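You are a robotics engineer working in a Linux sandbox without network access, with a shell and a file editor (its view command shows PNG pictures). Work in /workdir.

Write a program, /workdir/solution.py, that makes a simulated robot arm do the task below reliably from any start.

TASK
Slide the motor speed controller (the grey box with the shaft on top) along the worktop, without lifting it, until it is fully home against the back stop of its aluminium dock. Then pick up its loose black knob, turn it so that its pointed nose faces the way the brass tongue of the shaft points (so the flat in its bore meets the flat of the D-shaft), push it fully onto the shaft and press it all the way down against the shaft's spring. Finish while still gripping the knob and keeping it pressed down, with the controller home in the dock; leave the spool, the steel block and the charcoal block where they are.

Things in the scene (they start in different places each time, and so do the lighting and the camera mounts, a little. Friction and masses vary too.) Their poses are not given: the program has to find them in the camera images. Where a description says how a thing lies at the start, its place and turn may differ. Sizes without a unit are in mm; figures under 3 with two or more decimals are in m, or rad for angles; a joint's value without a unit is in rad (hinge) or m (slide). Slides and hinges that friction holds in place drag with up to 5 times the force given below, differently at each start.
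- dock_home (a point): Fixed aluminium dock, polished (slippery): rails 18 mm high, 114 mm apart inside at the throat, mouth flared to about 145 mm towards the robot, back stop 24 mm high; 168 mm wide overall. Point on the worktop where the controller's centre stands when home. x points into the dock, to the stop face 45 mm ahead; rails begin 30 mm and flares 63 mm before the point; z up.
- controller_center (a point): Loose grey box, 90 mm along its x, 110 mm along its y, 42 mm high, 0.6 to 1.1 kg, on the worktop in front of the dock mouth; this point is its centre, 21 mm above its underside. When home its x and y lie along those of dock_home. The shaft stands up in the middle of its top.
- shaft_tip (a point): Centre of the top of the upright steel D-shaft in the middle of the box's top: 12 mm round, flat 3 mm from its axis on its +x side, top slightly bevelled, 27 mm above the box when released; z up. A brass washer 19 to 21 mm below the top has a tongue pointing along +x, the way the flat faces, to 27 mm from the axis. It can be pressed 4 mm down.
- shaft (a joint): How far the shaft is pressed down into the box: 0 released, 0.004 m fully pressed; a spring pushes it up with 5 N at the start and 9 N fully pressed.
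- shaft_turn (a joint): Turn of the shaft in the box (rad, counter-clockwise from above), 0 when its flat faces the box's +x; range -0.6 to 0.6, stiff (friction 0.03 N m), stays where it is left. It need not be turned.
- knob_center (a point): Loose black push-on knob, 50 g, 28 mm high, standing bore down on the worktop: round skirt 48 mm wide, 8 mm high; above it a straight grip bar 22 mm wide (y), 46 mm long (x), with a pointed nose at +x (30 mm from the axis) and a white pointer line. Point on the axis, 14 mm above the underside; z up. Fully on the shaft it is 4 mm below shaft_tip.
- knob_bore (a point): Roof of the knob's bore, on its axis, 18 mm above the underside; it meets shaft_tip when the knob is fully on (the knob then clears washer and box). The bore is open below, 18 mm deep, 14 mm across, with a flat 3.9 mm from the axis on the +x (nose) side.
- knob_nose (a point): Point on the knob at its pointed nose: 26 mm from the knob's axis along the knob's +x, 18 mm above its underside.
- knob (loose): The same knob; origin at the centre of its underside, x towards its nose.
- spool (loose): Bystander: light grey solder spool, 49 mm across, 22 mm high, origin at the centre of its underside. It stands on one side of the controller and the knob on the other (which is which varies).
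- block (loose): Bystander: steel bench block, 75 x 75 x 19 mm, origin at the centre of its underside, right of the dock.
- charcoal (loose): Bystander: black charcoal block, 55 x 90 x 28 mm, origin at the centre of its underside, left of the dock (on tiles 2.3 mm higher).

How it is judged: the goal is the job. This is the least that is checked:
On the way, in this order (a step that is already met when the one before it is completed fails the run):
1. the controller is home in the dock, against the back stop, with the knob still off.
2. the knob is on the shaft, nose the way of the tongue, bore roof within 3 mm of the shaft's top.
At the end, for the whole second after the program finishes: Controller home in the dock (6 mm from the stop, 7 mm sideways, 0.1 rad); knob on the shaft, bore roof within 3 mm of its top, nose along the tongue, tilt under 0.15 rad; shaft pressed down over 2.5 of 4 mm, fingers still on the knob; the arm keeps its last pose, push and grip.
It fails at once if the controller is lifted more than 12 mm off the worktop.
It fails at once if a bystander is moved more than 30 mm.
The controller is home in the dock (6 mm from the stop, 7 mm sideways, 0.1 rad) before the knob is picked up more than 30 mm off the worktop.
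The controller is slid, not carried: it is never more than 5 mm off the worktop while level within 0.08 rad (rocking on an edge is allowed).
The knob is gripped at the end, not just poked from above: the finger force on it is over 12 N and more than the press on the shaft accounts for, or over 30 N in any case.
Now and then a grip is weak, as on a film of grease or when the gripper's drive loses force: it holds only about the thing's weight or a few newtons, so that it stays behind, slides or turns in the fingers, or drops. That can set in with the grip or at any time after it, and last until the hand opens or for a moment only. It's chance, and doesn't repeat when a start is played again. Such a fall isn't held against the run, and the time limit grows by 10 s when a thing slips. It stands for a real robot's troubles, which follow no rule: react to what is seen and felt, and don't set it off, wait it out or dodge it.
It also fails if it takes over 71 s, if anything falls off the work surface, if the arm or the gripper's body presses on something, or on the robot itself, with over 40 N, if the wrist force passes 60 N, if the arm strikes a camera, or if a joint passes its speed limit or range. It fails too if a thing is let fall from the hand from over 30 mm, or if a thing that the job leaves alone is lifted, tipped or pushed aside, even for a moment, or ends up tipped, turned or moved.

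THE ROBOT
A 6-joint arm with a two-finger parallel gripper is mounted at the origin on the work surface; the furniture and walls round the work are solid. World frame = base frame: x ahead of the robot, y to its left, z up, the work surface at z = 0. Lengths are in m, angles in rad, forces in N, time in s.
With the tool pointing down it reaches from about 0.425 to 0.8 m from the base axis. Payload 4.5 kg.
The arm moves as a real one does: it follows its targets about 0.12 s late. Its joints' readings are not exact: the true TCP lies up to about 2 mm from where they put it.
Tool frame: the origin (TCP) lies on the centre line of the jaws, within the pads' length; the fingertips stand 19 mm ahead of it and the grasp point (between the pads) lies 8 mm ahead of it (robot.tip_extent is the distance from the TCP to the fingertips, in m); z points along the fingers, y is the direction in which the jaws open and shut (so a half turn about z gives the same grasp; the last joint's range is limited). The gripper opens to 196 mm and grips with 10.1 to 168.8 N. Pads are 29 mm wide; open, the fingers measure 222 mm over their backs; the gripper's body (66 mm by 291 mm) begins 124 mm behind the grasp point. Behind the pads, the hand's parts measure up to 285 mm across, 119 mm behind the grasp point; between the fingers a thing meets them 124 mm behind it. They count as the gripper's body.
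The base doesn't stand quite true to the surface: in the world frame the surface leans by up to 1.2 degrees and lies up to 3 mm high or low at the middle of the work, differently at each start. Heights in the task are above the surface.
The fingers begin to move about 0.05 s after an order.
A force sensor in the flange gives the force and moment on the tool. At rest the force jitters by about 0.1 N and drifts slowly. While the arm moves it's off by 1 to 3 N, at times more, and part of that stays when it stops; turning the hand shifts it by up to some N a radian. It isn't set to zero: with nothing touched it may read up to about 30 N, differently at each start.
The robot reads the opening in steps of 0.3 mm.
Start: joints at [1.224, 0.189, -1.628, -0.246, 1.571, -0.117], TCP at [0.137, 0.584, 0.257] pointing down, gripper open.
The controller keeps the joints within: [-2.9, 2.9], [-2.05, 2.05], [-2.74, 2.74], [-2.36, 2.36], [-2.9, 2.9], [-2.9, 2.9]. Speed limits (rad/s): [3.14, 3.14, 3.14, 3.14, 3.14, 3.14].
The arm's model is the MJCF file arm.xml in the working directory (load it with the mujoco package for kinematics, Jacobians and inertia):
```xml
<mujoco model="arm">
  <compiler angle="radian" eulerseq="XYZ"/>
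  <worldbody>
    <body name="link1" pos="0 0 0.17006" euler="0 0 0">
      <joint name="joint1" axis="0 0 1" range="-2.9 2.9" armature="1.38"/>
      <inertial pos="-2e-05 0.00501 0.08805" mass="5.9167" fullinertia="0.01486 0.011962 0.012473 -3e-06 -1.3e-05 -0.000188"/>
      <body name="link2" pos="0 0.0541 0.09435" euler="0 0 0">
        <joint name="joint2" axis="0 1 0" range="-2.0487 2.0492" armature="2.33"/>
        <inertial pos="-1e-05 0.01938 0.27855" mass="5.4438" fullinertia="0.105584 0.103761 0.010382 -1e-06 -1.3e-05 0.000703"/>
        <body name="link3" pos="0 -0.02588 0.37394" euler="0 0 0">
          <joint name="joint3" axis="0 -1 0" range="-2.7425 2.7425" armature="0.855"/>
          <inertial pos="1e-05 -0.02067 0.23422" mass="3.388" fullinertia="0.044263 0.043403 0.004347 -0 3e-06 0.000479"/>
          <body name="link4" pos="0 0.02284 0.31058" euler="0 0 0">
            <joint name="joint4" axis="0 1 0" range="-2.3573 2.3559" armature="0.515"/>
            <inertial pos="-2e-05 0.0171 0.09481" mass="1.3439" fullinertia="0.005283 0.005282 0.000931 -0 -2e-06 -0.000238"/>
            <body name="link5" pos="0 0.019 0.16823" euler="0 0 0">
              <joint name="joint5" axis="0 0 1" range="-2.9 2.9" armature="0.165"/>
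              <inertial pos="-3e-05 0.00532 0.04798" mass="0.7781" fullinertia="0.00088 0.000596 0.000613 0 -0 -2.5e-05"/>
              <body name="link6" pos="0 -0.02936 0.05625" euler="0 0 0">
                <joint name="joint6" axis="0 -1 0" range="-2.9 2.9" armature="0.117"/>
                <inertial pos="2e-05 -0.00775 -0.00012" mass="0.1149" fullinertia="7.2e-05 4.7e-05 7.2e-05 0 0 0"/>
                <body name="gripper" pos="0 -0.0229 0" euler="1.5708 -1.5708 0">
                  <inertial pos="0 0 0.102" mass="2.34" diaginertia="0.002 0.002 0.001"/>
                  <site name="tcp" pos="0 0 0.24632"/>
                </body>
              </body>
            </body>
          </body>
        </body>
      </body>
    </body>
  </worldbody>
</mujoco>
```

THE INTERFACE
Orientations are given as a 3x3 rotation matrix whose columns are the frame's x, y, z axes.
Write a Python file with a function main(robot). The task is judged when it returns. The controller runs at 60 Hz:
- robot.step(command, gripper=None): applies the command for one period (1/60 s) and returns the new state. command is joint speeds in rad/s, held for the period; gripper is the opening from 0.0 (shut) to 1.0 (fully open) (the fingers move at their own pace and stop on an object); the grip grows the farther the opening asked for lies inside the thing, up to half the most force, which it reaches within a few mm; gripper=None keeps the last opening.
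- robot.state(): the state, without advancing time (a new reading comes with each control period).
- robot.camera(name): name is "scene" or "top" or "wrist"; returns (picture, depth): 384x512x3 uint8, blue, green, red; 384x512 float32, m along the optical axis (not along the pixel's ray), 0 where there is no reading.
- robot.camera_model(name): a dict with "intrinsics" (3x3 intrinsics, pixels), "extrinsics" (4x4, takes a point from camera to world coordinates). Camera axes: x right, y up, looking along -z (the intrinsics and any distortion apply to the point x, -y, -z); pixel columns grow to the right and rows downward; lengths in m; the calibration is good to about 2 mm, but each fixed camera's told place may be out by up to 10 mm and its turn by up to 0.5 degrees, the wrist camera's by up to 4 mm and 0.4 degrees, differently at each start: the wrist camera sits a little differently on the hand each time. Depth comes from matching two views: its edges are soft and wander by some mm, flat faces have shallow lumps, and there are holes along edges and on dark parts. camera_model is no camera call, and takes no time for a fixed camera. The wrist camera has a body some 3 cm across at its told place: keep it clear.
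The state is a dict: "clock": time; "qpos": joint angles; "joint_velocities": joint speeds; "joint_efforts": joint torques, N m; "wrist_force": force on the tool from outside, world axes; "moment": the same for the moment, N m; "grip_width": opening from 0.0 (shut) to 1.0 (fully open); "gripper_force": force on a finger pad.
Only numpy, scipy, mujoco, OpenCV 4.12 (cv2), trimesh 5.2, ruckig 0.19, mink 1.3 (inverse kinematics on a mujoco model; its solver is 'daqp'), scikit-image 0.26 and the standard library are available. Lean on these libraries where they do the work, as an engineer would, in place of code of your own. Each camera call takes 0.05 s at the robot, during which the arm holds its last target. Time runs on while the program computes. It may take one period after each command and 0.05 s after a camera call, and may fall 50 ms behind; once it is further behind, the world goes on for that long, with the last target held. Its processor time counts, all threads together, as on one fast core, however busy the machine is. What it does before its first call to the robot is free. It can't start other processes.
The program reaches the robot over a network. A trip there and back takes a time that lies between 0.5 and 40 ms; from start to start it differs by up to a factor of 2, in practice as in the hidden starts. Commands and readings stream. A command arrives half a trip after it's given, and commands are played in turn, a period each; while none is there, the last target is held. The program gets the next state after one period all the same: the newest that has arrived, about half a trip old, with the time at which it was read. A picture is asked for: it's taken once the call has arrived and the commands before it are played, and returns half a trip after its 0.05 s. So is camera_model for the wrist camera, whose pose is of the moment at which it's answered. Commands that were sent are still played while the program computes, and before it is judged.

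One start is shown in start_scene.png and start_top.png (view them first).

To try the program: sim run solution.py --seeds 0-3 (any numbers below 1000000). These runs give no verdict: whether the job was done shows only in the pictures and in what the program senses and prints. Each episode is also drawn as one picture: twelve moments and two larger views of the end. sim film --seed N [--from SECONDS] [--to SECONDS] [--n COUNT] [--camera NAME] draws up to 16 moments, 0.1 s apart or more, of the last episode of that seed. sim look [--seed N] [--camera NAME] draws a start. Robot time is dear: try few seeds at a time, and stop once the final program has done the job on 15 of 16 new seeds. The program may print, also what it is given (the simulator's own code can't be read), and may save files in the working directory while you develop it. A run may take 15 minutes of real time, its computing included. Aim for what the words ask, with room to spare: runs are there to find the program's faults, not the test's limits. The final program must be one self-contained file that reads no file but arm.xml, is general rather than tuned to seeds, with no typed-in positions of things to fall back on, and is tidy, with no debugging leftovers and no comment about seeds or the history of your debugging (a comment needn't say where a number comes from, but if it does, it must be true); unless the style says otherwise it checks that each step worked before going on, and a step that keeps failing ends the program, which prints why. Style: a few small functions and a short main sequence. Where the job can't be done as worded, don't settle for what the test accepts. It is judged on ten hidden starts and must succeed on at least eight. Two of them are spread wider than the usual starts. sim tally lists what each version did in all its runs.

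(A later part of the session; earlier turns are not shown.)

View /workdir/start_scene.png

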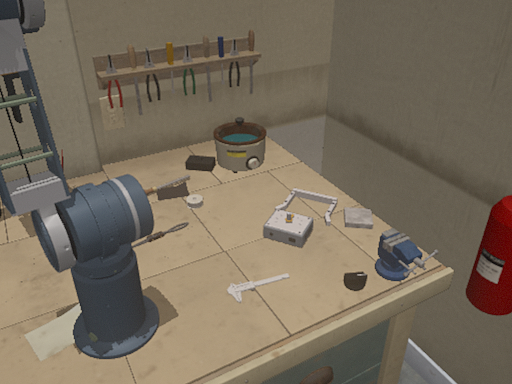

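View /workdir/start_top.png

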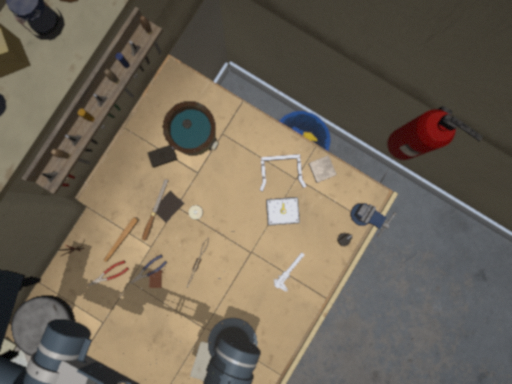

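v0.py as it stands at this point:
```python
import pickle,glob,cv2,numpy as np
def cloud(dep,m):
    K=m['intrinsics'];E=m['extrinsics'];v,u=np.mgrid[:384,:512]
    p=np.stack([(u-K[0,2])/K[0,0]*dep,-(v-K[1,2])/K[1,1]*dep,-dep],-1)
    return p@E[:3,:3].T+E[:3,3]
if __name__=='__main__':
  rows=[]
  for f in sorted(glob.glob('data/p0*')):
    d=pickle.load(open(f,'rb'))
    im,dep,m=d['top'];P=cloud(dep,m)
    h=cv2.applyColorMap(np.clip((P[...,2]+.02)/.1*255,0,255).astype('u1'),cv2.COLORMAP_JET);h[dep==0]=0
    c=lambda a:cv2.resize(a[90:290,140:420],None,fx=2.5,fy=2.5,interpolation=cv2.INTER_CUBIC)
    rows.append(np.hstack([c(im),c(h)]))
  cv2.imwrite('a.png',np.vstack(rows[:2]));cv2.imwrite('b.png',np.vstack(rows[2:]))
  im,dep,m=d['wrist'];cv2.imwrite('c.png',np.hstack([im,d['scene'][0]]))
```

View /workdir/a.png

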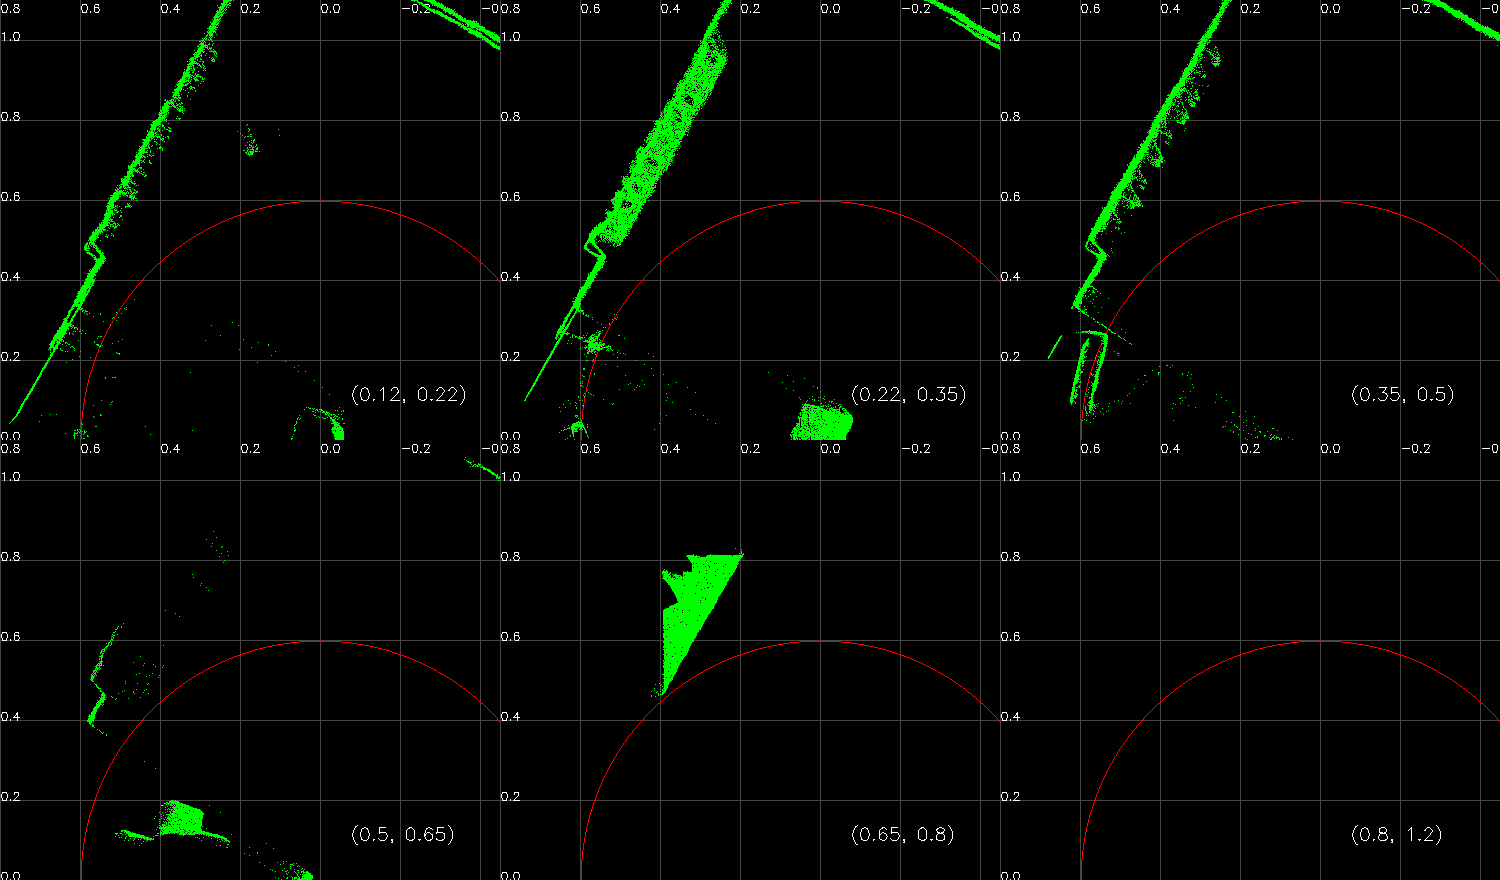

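```bash
cd /workdir; cat > base.py <<'E'
import cv2
import mink
import mujoco
import numpy as np
import ruckig
from scipy import ndimage, optimize
from scipy.spatial.transform import Rotation

DT = 1 / 60
def wrap(a): return (a + np.pi) % (2 * np.pi) - np.pi
def rot(a): return np.array([[np.cos(a), -np.sin(a)], [np.sin(a), np.cos(a)]])

class Arm:
    def __init__(self, robot):
        model = mujoco.MjModel.from_xml_path("arm.xml")
        self.robot=robot
        self.target, self.actual = mink.Configuration(model), mink.Configuration(model)
        self.task = mink.FrameTask("tcp", "site", 1.0, 1.0)
        self.state = robot.state()
        self.target.update(self.state["qpos"])
        self.top=np.eye(4)
        self.log=[]
        self.opening=None
        self.goal=self.pose()
    def hand(self):
        self.actual.update(self.state["qpos"])
        return np.linalg.inv(self.top) @ self.actual.get_transform_frame_to_world("tcp","site").as_matrix()
    def pose(self):
        T=self.hand()
        return np.r_[T[:3,3],np.arctan2(T[1,0],T[0,0])]
    def step(self, pose):
        T=np.eye(4); T[:3,:3]=Rotation.from_euler("xz",[np.pi,pose[3]]).as_matrix(); T[:3,3]=pose[:3]
        self.task.set_target(mink.SE3.from_matrix(self.top@T))
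        v=mink.solve_ik(self.target,[self.task],DT,"daqp",1e-9)
        v/=max(1,np.abs(v).max()/2.5)
        self.target.integrate_inplace(v,DT)
        self.goal=np.array(pose,float)
        self.state=self.robot.step(v,self.opening)
        s=self.state
        self.log.append(np.r_[s['clock'],self.goal,self.pose(),s['wrist_force'],s['moment'],s['grip_width'],s['gripper_force']])
    def wait(self,t):
        for _ in range(round(t/DT)): self.step(self.goal)
    def move(self,goal,speed=.4,stop=None):
        i=ruckig.InputParameter(4);i.current_position=list(self.goal);i.target_position=list(goal)
        i.max_velocity=[speed]*3+[1.8];i.max_acceleration=[1.2]*3+[5];i.max_jerk=[8]*3+[40]
        i.synchronization=ruckig.Synchronization.Phase
        tr=ruckig.Trajectory(4);ruckig.Ruckig(4).calculate(i,tr)
        for t in np.arange(DT,tr.duration+DT,DT):
            self.step(tr.at_time(min(t,tr.duration))[0])
            if stop and stop(): return True

def cloud(dep,m):
    K=m['intrinsics'];E=m['extrinsics'];v,u=np.mgrid[:384,:512]
    p=np.stack([(u-K[0,2])/K[0,0]*dep,-(v-K[1,2])/K[1,1]*dep,-dep],-1)
    return p@E[:3,:3].T+E[:3,3]
def coarse(im,dep,m):
    P=cloud(dep,m); ok=(dep>0)&(np.abs(P[...,2])<.04)&(np.hypot(P[...,0]-.45,P[...,1])<.35)
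    Q=P[ok][::5];k=np.ones(len(Q),bool)
    for tol in (.012,.006,.004,.004):
        c=np.linalg.lstsq(np.c_[Q[k,:2],np.ones(k.sum())],Q[k,2],rcond=None)[0]
        k=np.abs(Q[:,:2]@c[:2]+c[2]-Q[:,2])<tol
    H=cv2.medianBlur(np.where(dep>0,P[...,2]-P[...,:2]@c[:2]-c[2],0).astype('f4'),3)
    n,lab,st,_=cv2.connectedComponentsWithStats((H>.014).astype('u1'))
    box=knob=None
    for i in range(1,n):
        k=(lab==i)&(dep>0)
        if k.sum()<30: continue
        p=np.median(P[k],0);h=np.percentile(H[k],70);g=np.median(im[k])
        if not .35<np.hypot(*p[:2])<.85: continue
        if 600<k.sum()<1500 and .035<h<.05: box=p
        if 50<k.sum()<220 and g<70 and .018<h<.035: knob=p
    return c,box,knob
E
cat base.py - > probe1.py <<'E'
import pickle,time
def main(robot):
    a=Arm(robot); D={}
    D['top']=(*robot.camera('top'),robot.camera_model('top'))
    D['scene']=(*robot.camera('scene'),robot.camera_model('scene'))
    c,box,knob=coarse(*D['top']);print(c,box,knob)
    def snap(n):
        a.wait(.45); D[n]=(*robot.camera('wrist'),robot.camera_model('wrist'),a.hand());print(n,a.state['clock'],a.pose()-a.goal)
    a.move([box[0],box[1],.16,0]);snap('b0')
    a.move([box[0],box[1],.11,0]);snap('b1')
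    a.opening=.3
    a.move([box[0]-.04,box[1],.11,0]);snap('b2')
    a.move([box[0]-.05,box[1],.085,0]);snap('b3')
    a.move([box[0]-.05,box[1],.13,0])
    a.move([knob[0]-.02,knob[1],.13,0]);snap('k0')
    a.move([knob[0]-.02,knob[1],.08,0]);snap('k1')
    a.move([knob[0],knob[1],.08,1.5]);snap('k2')
    a.opening=0.02;a.wait(1);snap('k3')
    D['log']=np.array(a.log)
    pickle.dump(D,open('data/p1_%d_%d.pkl'%(box[0]*1000,box[1]*1000),'wb'))
E
python - <<'E'
from base import *
import glob,pickle
for f in sorted(glob.glob('data/p0*')): print(coarse(*pickle.load(open(f,'rb'))['top']))
E
```

```text
(array([-0.01786636,  0.00537787,  0.00298004]), array([ 0.49734441, -0.1518848 ,  0.03222088]), array([0.46368276, 0.09907848, 0.01931806]))
(array([ 0.01871848,  0.0008907 , -0.0079667 ]), array([ 0.44715276, -0.07674253,  0.03867371]), None)
(array([0.00548263, 0.01651605, 0.00556615]), array([ 0.57944829, -0.04005071,  0.04634436]), array([ 0.48988551, -0.27128184,  0.02570071]))
(array([-0.00354565,  0.01299157,  0.00998259]), array([0.51518127, 0.02371718, 0.04747559]), array([ 0.47820488, -0.3248459 ,  0.02655038]))
```

```bash
cd /workdir; sed -i 's/g<70/g<95/' base.py probe1.py; sim run probe1.py --seeds 0-2; ls data pics
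cat > v3.py <<'E'
from v0 import *
import sys
for j,f in enumerate(sorted(glob.glob('data/p1*'))):
    d=pickle.load(open(f,'rb'));o=[]
    for n in ['b0','b1','b2','b3','k0','k1','k2','k3']:
        im,dep,m,T=d[n];P=cloud(dep,m)
        h=cv2.applyColorMap(np.clip((P[...,2]+.02)/.1*255,0,255).astype('u1'),cv2.COLORMAP_JET);h[dep==0]=0
        o.append(np.vstack([im[:290],h[:290]]))
    print((np.linalg.inv(T)@m['extrinsics']).round(4))
    cv2.imwrite('w%d.png'%j,np.vstack([np.hstack(o[:4]),np.hstack(o[4:])]))
E
python v3.py
```

View /workdir/w0.png

```text
seed 0: ran (13.97 s)
  peaks (forces smoothed over 0.04 s; joint_speed as a share of its limit): {'wrist_N': 3.5, 'joint_speed': 0.56}
  printed:
    [-0.00401692  0.01241041  0.01006296] [0.51557678 0.02076999 0.04762719] [ 0.47851993 -0.32200473  0.02456023]
    b0 2.4667 [8.54829208e-05 1.76437308e-04 4.42446424e-04 4.73137040e-04]
    b1 3.5917 [ 3.83084233e-04 -9.17586417e-05  6.34918401e-04 -2.96845214e-05]
    b2 4.6667 [ 2.44552346e-04 -3.48170165e-05  2.75219001e-04 -1.35224955e-04]
    b3 5.6583 [ 3.49948635e-04 -4.22646695e-05  5.22492023e-04 -7.49915293e-06]
    k0 8.1 [0.00025909 0.00013982 0.00041711 0.00040431]
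    k1 9.225 [ 2.74359289e-04 -2.67690784e-04  6.43248838e-04 -2.29660632e-05]
    k2 11.0833 [ 6.17896994e-05 -2.16538645e-04  3.43279721e-04 -1.54679371e-04]
    k3 12.6083 [ 1.38096816e-04 -1.73472857e-04  3.80124674e-04  6.18394391e-07]
seed 1: ran (14.15 s)
  peaks (forces smoothed over 0.04 s; joint_speed as a share of its limit): {'wrist_N': 3.22, 'joint_speed': 0.57}
  printed:
    [-0.01827136  0.00396967  0.0032268 ] [ 0.49848136 -0.14995319  0.03248108] [0.46361772 0.0986289  0.01821244]
    b0 2.9 [ 4.19559144e-04 -6.42207464e-06  7.70763820e-04  3.78365427e-04]
    b1 4.0167 [ 6.94606516e-04 -3.39750903e-04  9.58383050e-04 -3.16489966e-05]
    b2 5.0833 [ 5.72469018e-04 -2.61075771e-04  6.02788983e-04 -4.05435476e-05]
    b3 6.0667 [ 6.76919004e-04 -3.39675523e-04  8.28892178e-04  8.24901276e-06]
    k0 8.2667 [ 0.00049021 -0.00014382  0.00061105 -0.00030514]
    k1 9.3917 [8.34093926e-04 5.20915117e-05 8.70720047e-04 3.29708205e-05]
    k2 11.25 [ 5.74348949e-04  8.54259490e-05  5.98704579e-04 -1.05901610e-05]
    k3 12.775 [ 6.29362101e-04  2.16505177e-05  6.27513248e-04 -1.44293536e-05]
seed 2: ran (13.79 s)
  peaks (forces smoothed over 0.04 s; joint_speed as a share of its limit): {'wrist_N': 3.54, 'joint_speed': 0.56}
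  printed:
    [0.00674832 0.01652781 0.00505151] [ 0.57742262 -0.04060443  0.04816203] [ 0.49042176 -0.27189658  0.02522035]
    b0 2.6167 [0.00014864 0.00020477 0.00054106 0.00047671]
    b1 3.7333 [ 3.52431140e-04 -9.93827252e-05  6.60611667e-04 -1.74246174e-05]
    b2 4.8 [ 2.30692978e-04 -5.22242378e-05  2.82796992e-04 -1.05772584e-04]
    b3 5.7833 [ 3.36461378e-04 -8.20456467e-05  5.59949674e-04 -1.44341325e-06]
    k0 7.9333 [0.00027091 0.00017119 0.00039322 0.00044596]
    k1 9.05 [ 2.98985024e-04 -2.39794017e-04  6.27679998e-04 -1.93401621e-05]
    k2 10.9 [ 0.00010661 -0.00017362  0.00033949 -0.00014944]
    k3 12.425 [ 1.76842139e-04 -1.27959858e-04  3.73202440e-04  2.59228259e-06]
seed 0 drawn, picture: /workdir/pics/film_7_0.png
seed 1 drawn, picture: /workdir/pics/film_7_1.png
seed 2 drawn, picture: /workdir/pics/film_7_2.png
3 run
data:
p0_1799213614343.pkl
p0_1799213614347.pkl
p0_1799213614376.pkl
p0_1799213614461.pkl
p1_498_-149.pkl
p1_515_20.pkl
p1_577_-40.pkl

pics:
film_7_0.png
film_7_1.png
film_7_2.png
[[ 3.000e-04  9.779e-01  2.091e-01  7.430e-02]
 [ 1.000e+00 -2.000e-04 -4.000e-04  2.470e-02]
 [-4.000e-04  2.091e-01 -9.779e-01 -2.258e-01]
 [ 0.000e+00  0.000e+00  0.000e+00  1.000e+00]]
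[[ 3.000e-04  9.779e-01  2.091e-01  7.430e-02]
 [ 1.000e+00 -2.000e-04 -4.000e-04  2.470e-02]
 [-4.000e-04  2.091e-01 -9.779e-01 -2.258e-01]
 [ 0.000e+00  0.000e+00  0.000e+00  1.000e+00]]
[[ 3.000e-04  9.779e-01  2.091e-01  7.430e-02]
 [ 1.000e+00 -2.000e-04 -4.000e-04  2.470e-02]
 [-4.000e-04  2.091e-01 -9.779e-01 -2.258e-01]
 [ 0.000e+00  0.000e+00  0.000e+00  1.000e+00]]
```

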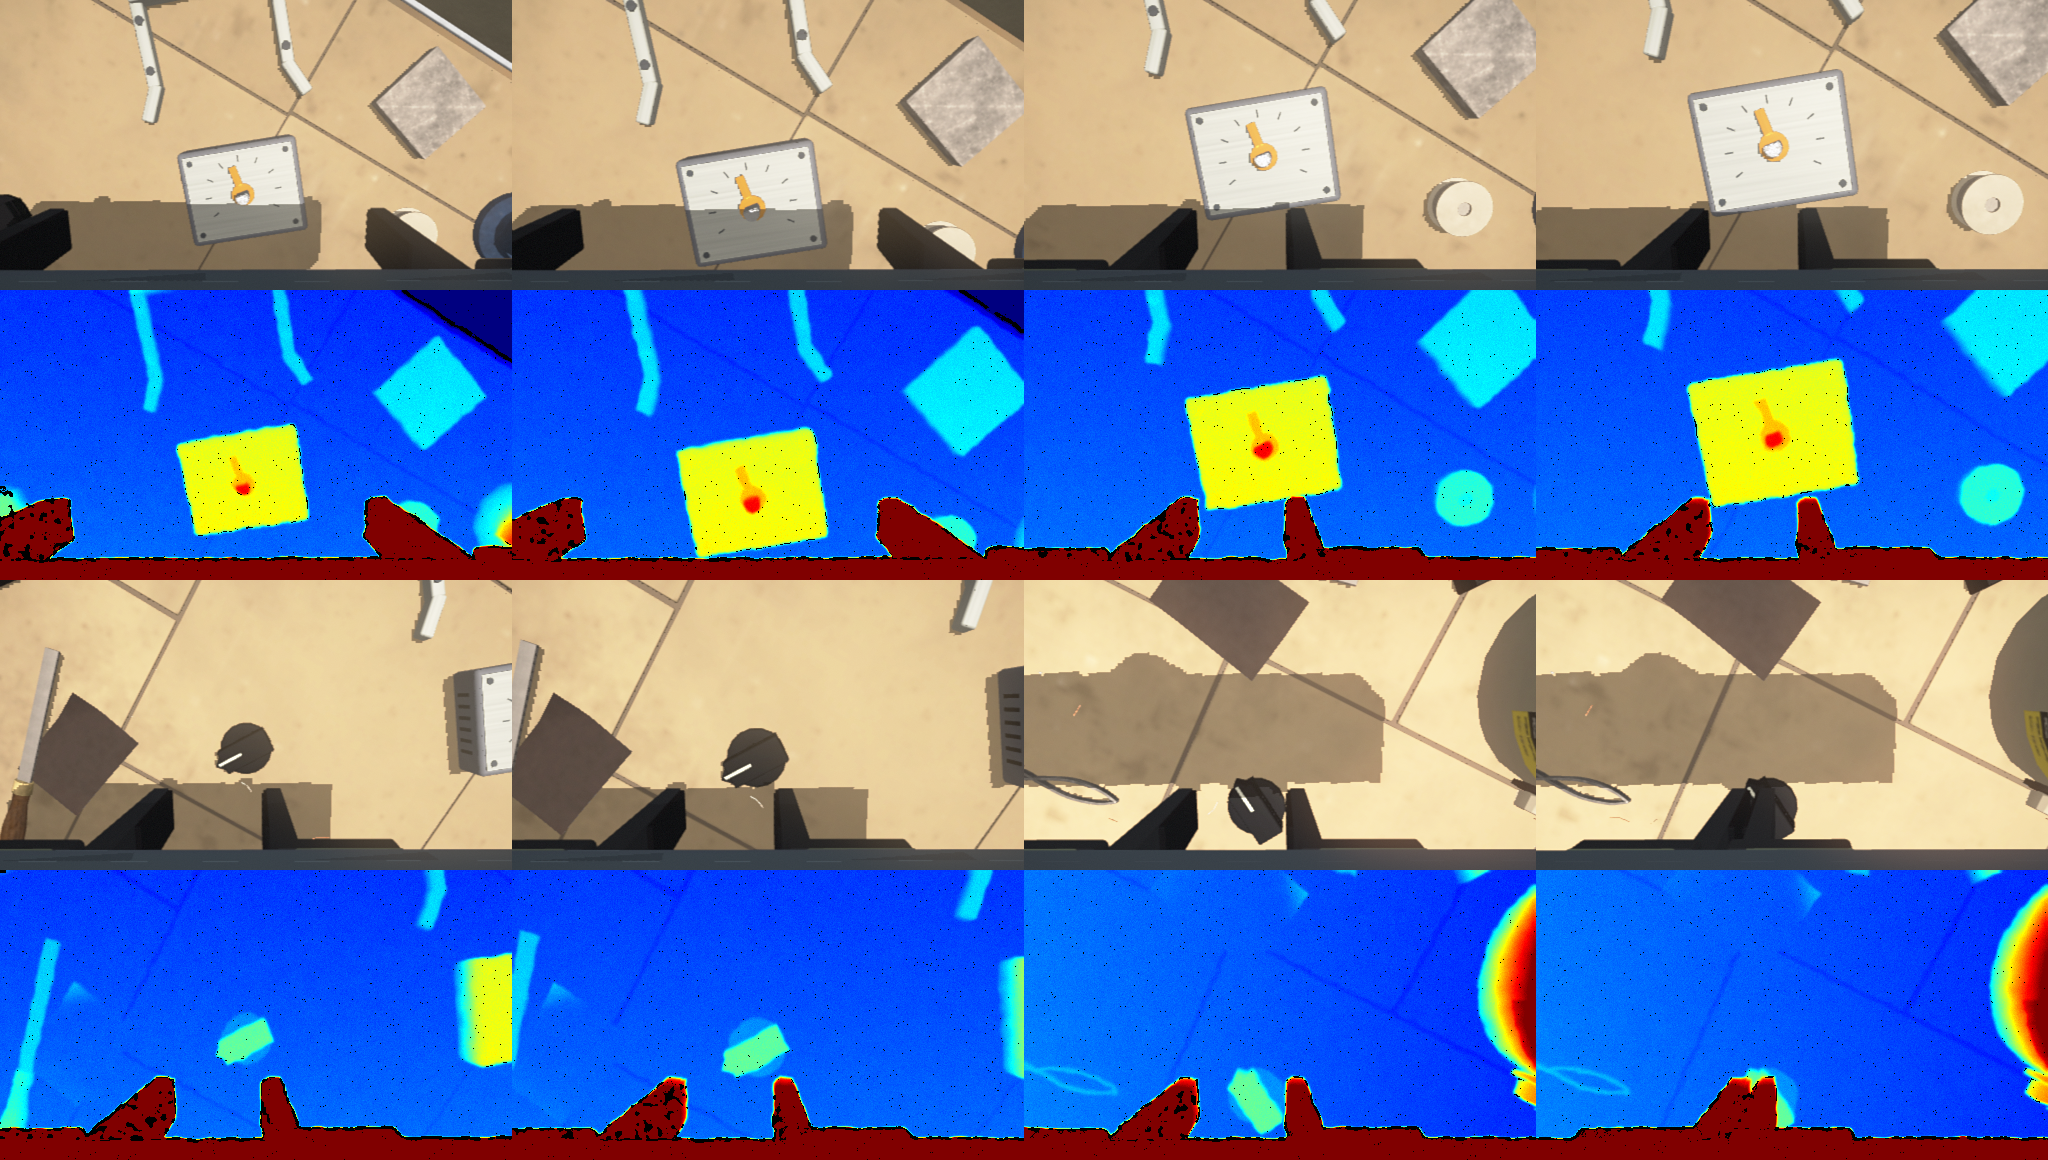

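```bash
cd /workdir; cat > v4.py <<'E'
from v0 import *
rows=[]
for j,f in enumerate(sorted(glob.glob('data/p1*'))):
    d=pickle.load(open(f,'rb'));o=[]
    for n,(u,v) in [('b1',(240,195)),('b3',(238,135)),('k1',(243,175)),('k2',(232,220))]:
        im,dep,m,T=d[n];P=cloud(dep,m)
        s=np.s_[v-45:v+45,u-45:u+45]
        z0=np.percentile(P[s][...,2][dep[s]>0],20)
        h=cv2.applyColorMap(np.clip((P[...,2]-z0+.003)/.036*255,0,255).astype('u1'),cv2.COLORMAP_JET);h[dep==0]=0
        o.append(cv2.resize(np.vstack([im[s],h[s]]),None,fx=4,fy=4,interpolation=0))
    rows.append(np.hstack(o))
cv2.imwrite('a.png',np.vstack(rows[:2]));cv2.imwrite('b.png',rows[2])
E
python v4.py
```

View /workdir/a.png

View /workdir/w2.png

View /workdir/pics/film_7_0.png

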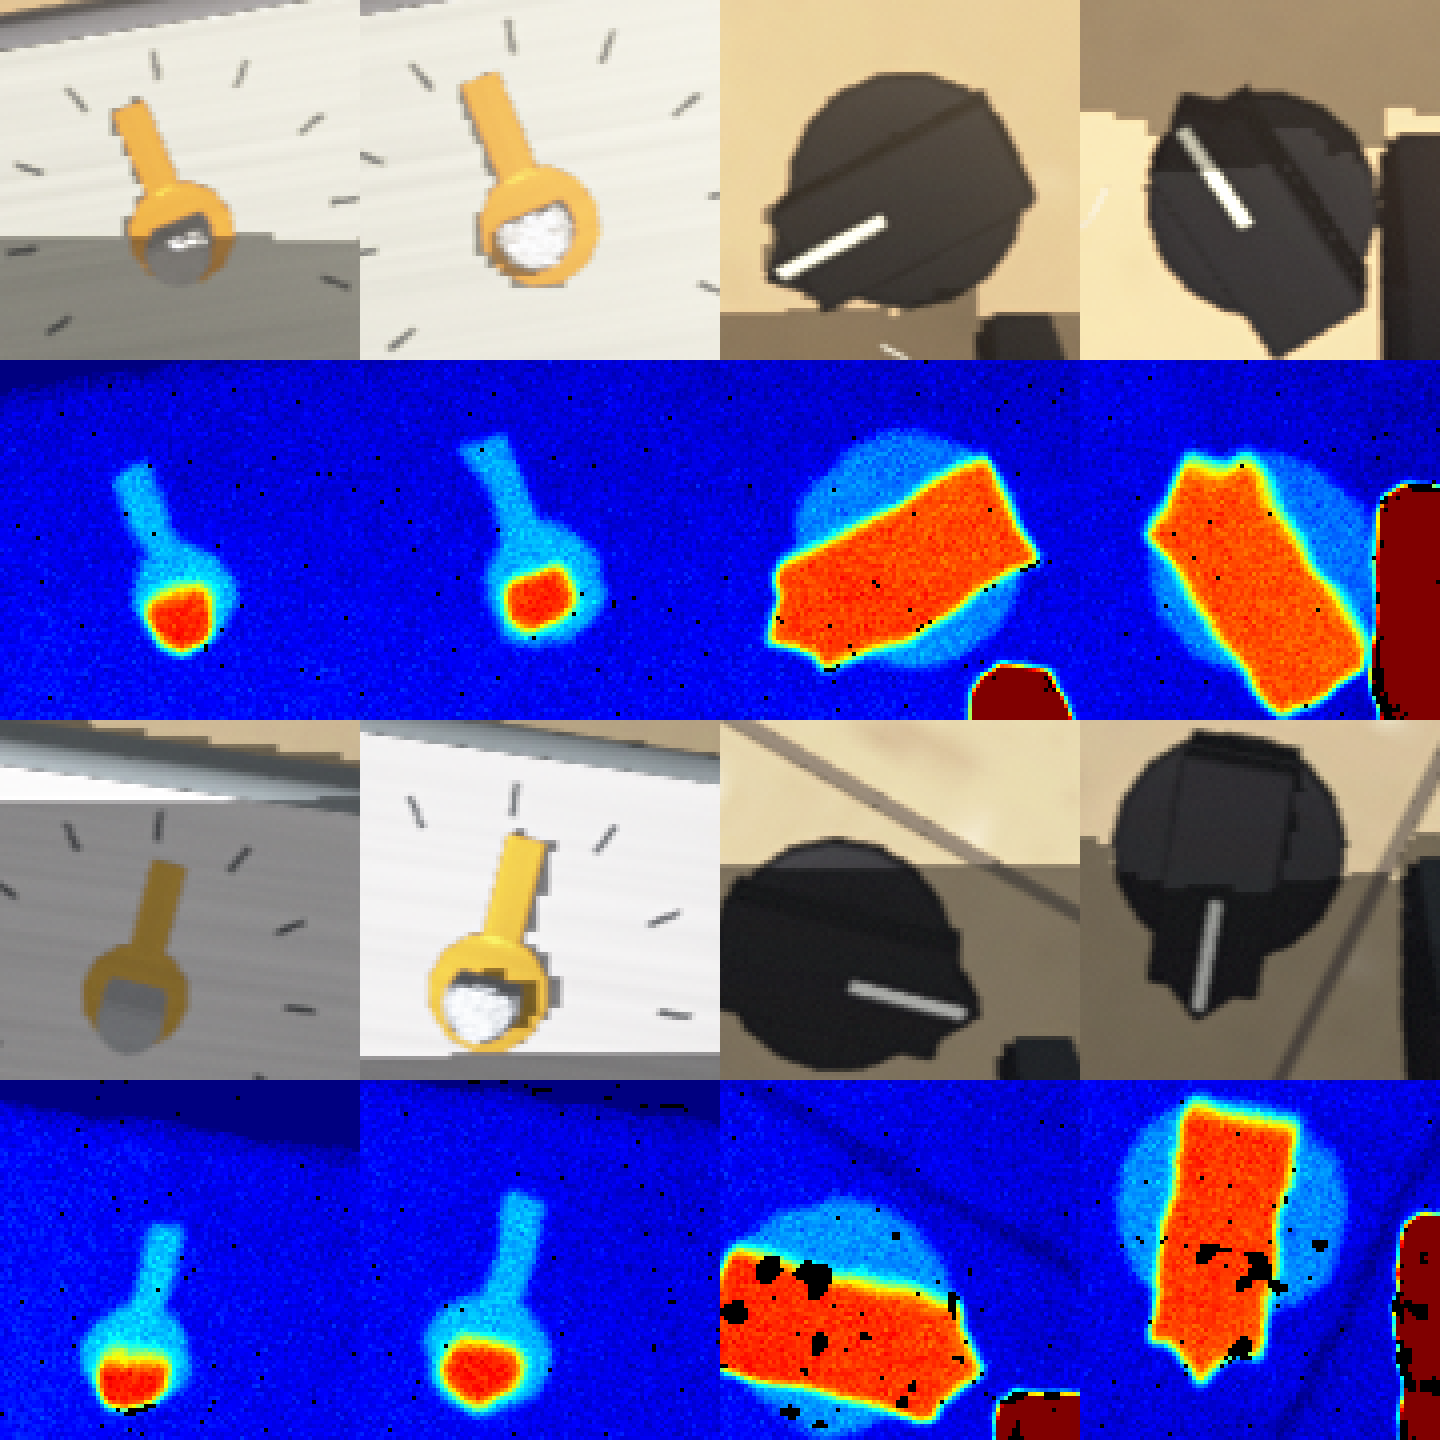

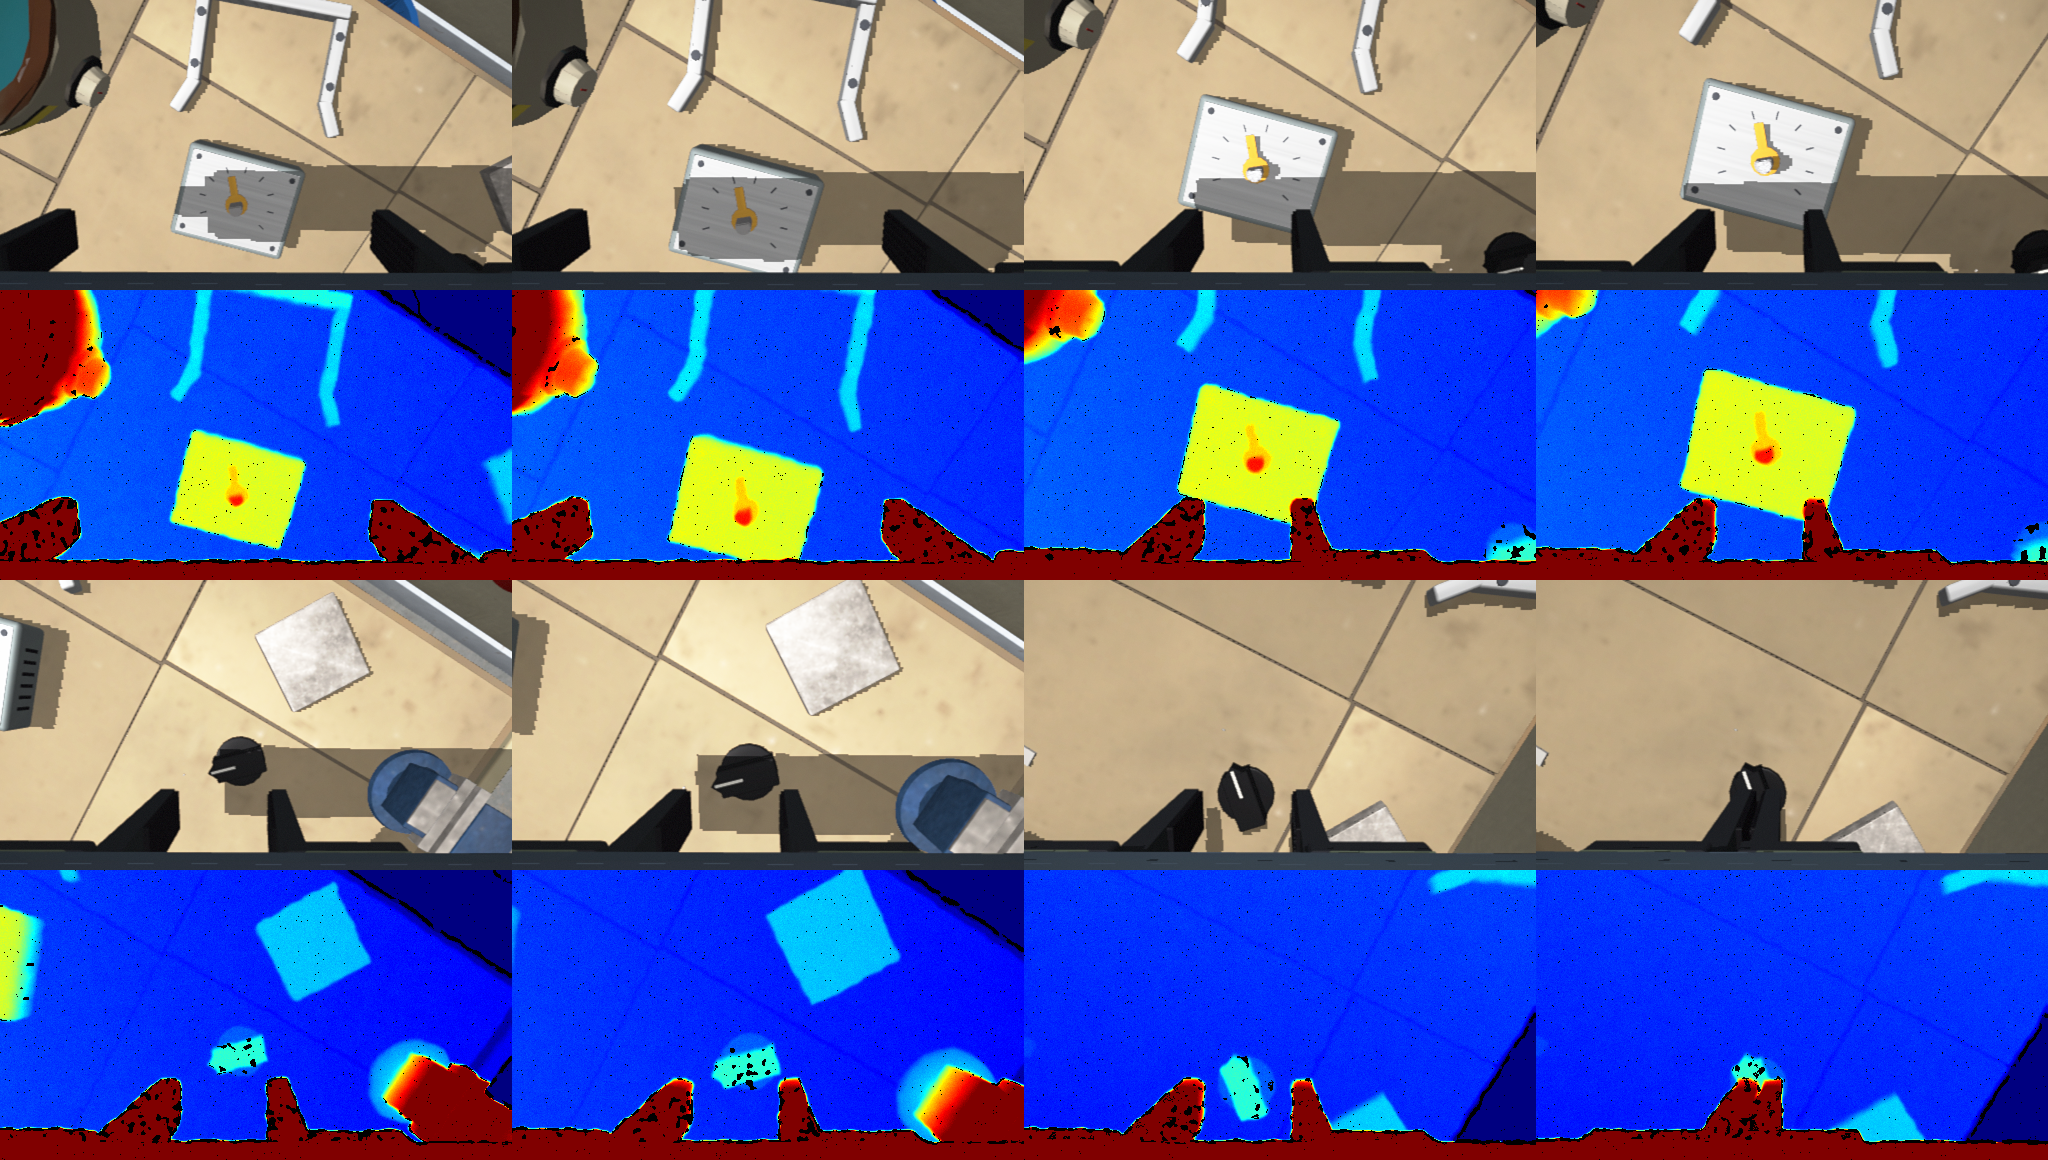

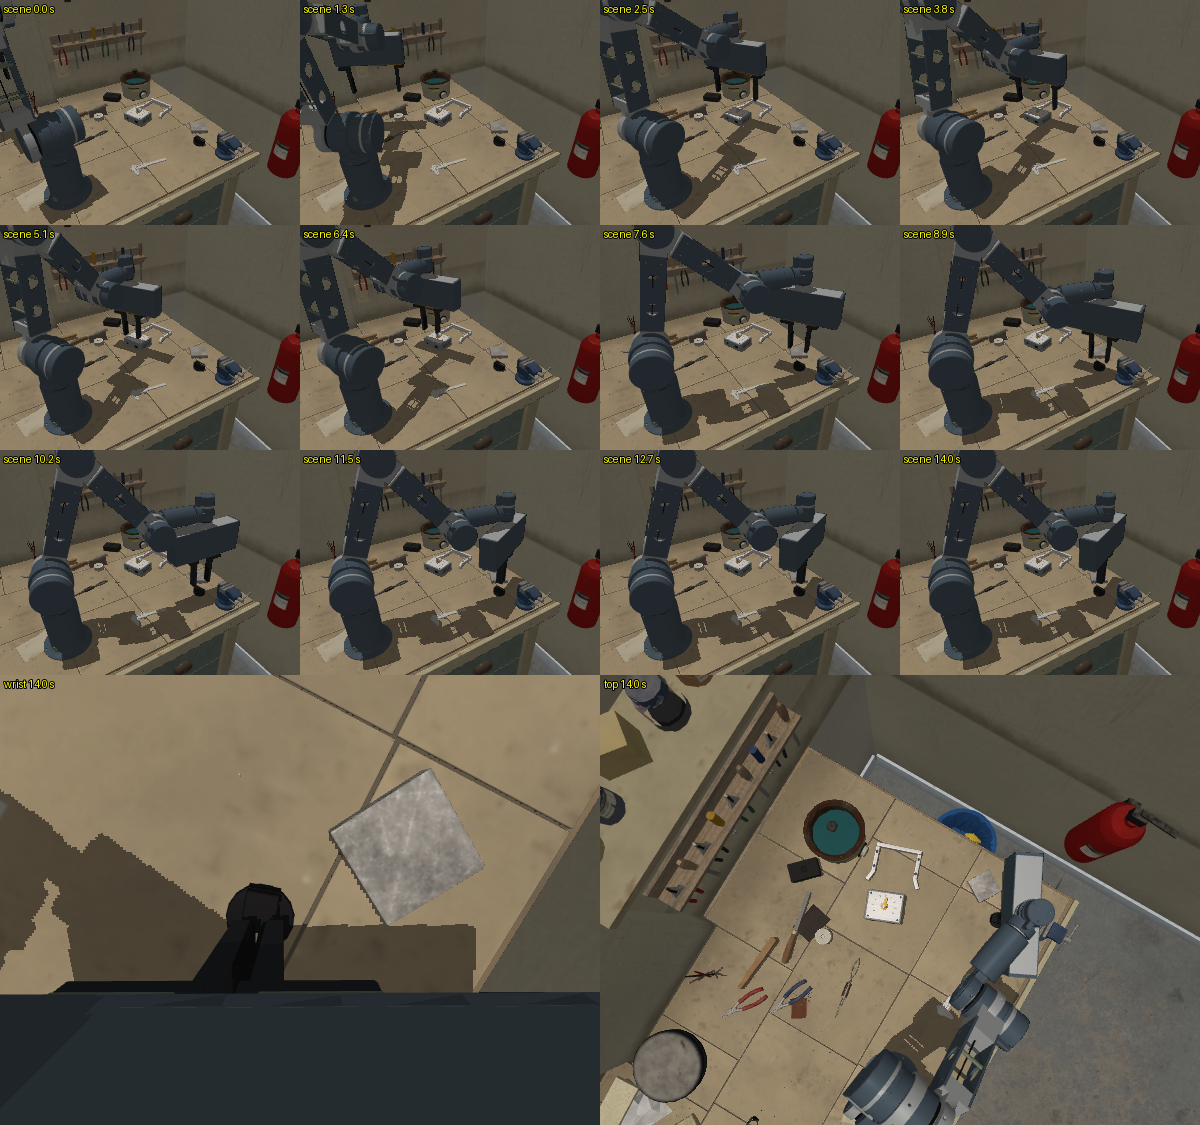

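```bash
cd /workdir; cat > v5.py <<'E'
from v0 import *
from scipy import ndimage
def plane(P,dep,c0):
    Q=P[(dep>0)&(np.abs(P[...,2]-P[...,:2]@c0[:2]-c0[2])<.012)][::5];k=np.ones(len(Q),bool)
    for tol in (.004,.002,.0015,.0015,.0015):
        c=np.linalg.lstsq(np.c_[Q[k,:2],np.ones(k.sum())],Q[k,2],rcond=None)[0]
        k=np.abs(Q[:,:2]@c[:2]+c[2]-Q[:,2])<tol
    return c
def ortho(im,m,c,ctr,h,half,res):
    g=np.arange(half,-half,-res);X,Y=np.meshgrid(g,g,indexing='ij');X=X+ctr[0];Y=Y+ctr[1]
    p=np.stack([X,Y,c[0]*X+c[1]*Y+c[2]+h],-1);E=m['extrinsics'];K=m['intrinsics']
    q=(p-E[:3,3])@E[:3,:3]
    return cv2.remap(im,(K[0,2]+K[0,0]*q[...,0]/-q[...,2]).astype('f4'),(K[1,2]+K[1,1]*q[...,1]/q[...,2]).astype('f4'),cv2.INTER_CUBIC)
from base import coarse
if __name__=='__main__':
  rows=[];dk=[]
  for f in sorted(glob.glob('data/p1*')):
    d=pickle.load(open(f,'rb'));c0,box,knob=coarse(*d['top']);o=[];print(f,c0,plane(cloud(*d['scene'][1:]),d['scene'][1],c0))
    for n in ['b0','b1','b2','b3','k0','k1','k2']:
        im,dep,m,T=d[n];P=cloud(dep,m);c=plane(P,dep,c0);H=P[...,2]-P[...,:2]@c[:2]-c[2]
        ctr=box if n[0]=='b' else knob
        near=(np.linalg.norm(P[...,:2]-ctr[:2],axis=-1)<.04)&(dep>0)
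        top=np.median(H[near&(H>.02)&(H<.046)])
        print(n,c.round(4),'z at ctr %.4f top %.4f'%(c[:2]@ctr[:2]+c[2],top))
        o.append(ortho(im,m,c,ctr,.05 if n[0]=='b' else .028,.04,.0003))
        if n=='b0': dk.append(ortho(im,m,c,box[:2]+[.08,0],.018,.15,.0005))
    rows.append(np.hstack(o))
  cv2.imwrite('a.png',np.vstack(rows));cv2.imwrite('b.png',np.hstack(dk))
E
python v5.py
```

View /workdir/a.png

View /workdir/b.png

```text
data/p1_498_-149.pkl [-0.01827136  0.00396967  0.0032268 ] [-0.01516504  0.00578866  0.00790555]
b0 [-0.0222  0.0021  0.0122] z at ctr 0.0008 top 0.0406
b1 [-0.0225  0.0021  0.0125] z at ctr 0.0009 top 0.0406
b2 [-0.0223  0.002   0.0123] z at ctr 0.0008 top 0.0406
b3 [-0.0225  0.0023  0.0123] z at ctr 0.0008 top 0.0406
k0 [-0.0233  0.0015  0.012 ] z at ctr 0.0013 top 0.0256
k1 [-0.0235  0.0017  0.0121] z at ctr 0.0014 top 0.0256
k2 [-0.0209 -0.0032  0.0115] z at ctr 0.0015 top 0.0257
data/p1_515_20.pkl [-0.00401692  0.01241041  0.01006296] [-0.00562172  0.01951488  0.01371218]
b0 [-0.0063  0.0179  0.0076] z at ctr 0.0047 top 0.0405
b1 [-0.0065  0.0178  0.0077] z at ctr 0.0047 top 0.0405
b2 [-0.0065  0.018   0.0076] z at ctr 0.0047 top 0.0405
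b3 [-0.0065  0.0182  0.0076] z at ctr 0.0046 top 0.0405
k0 [-0.0049  0.0183  0.0091] z at ctr 0.0008 top 0.0257
k1 [-0.0048  0.0184  0.0091] z at ctr 0.0009 top 0.0257
k2 [-0.0075  0.0107  0.0082] z at ctr 0.0011 top 0.0257
data/p1_577_-40.pkl [0.00674832 0.01652781 0.00505151] [ 0.00574466  0.02291758 -0.00022286]
b0 [-0.0006  0.0124  0.0002] z at ctr -0.0006 top 0.0405
b1 [-0.0005  0.0123  0.0002] z at ctr -0.0006 top 0.0405
b2 [-0.0005  0.0124  0.0002] z at ctr -0.0006 top 0.0405
b3 [-0.0006  0.0124  0.0002] z at ctr -0.0007 top 0.0405
k0 [ 0.0003  0.0125 -0.0009] z at ctr -0.0041 top 0.0257
k1 [ 0.0001  0.0123 -0.0008] z at ctr -0.0041 top 0.0257
k2 [ 0.0047  0.0142 -0.0023] z at ctr -0.0039 top 0.0257
```

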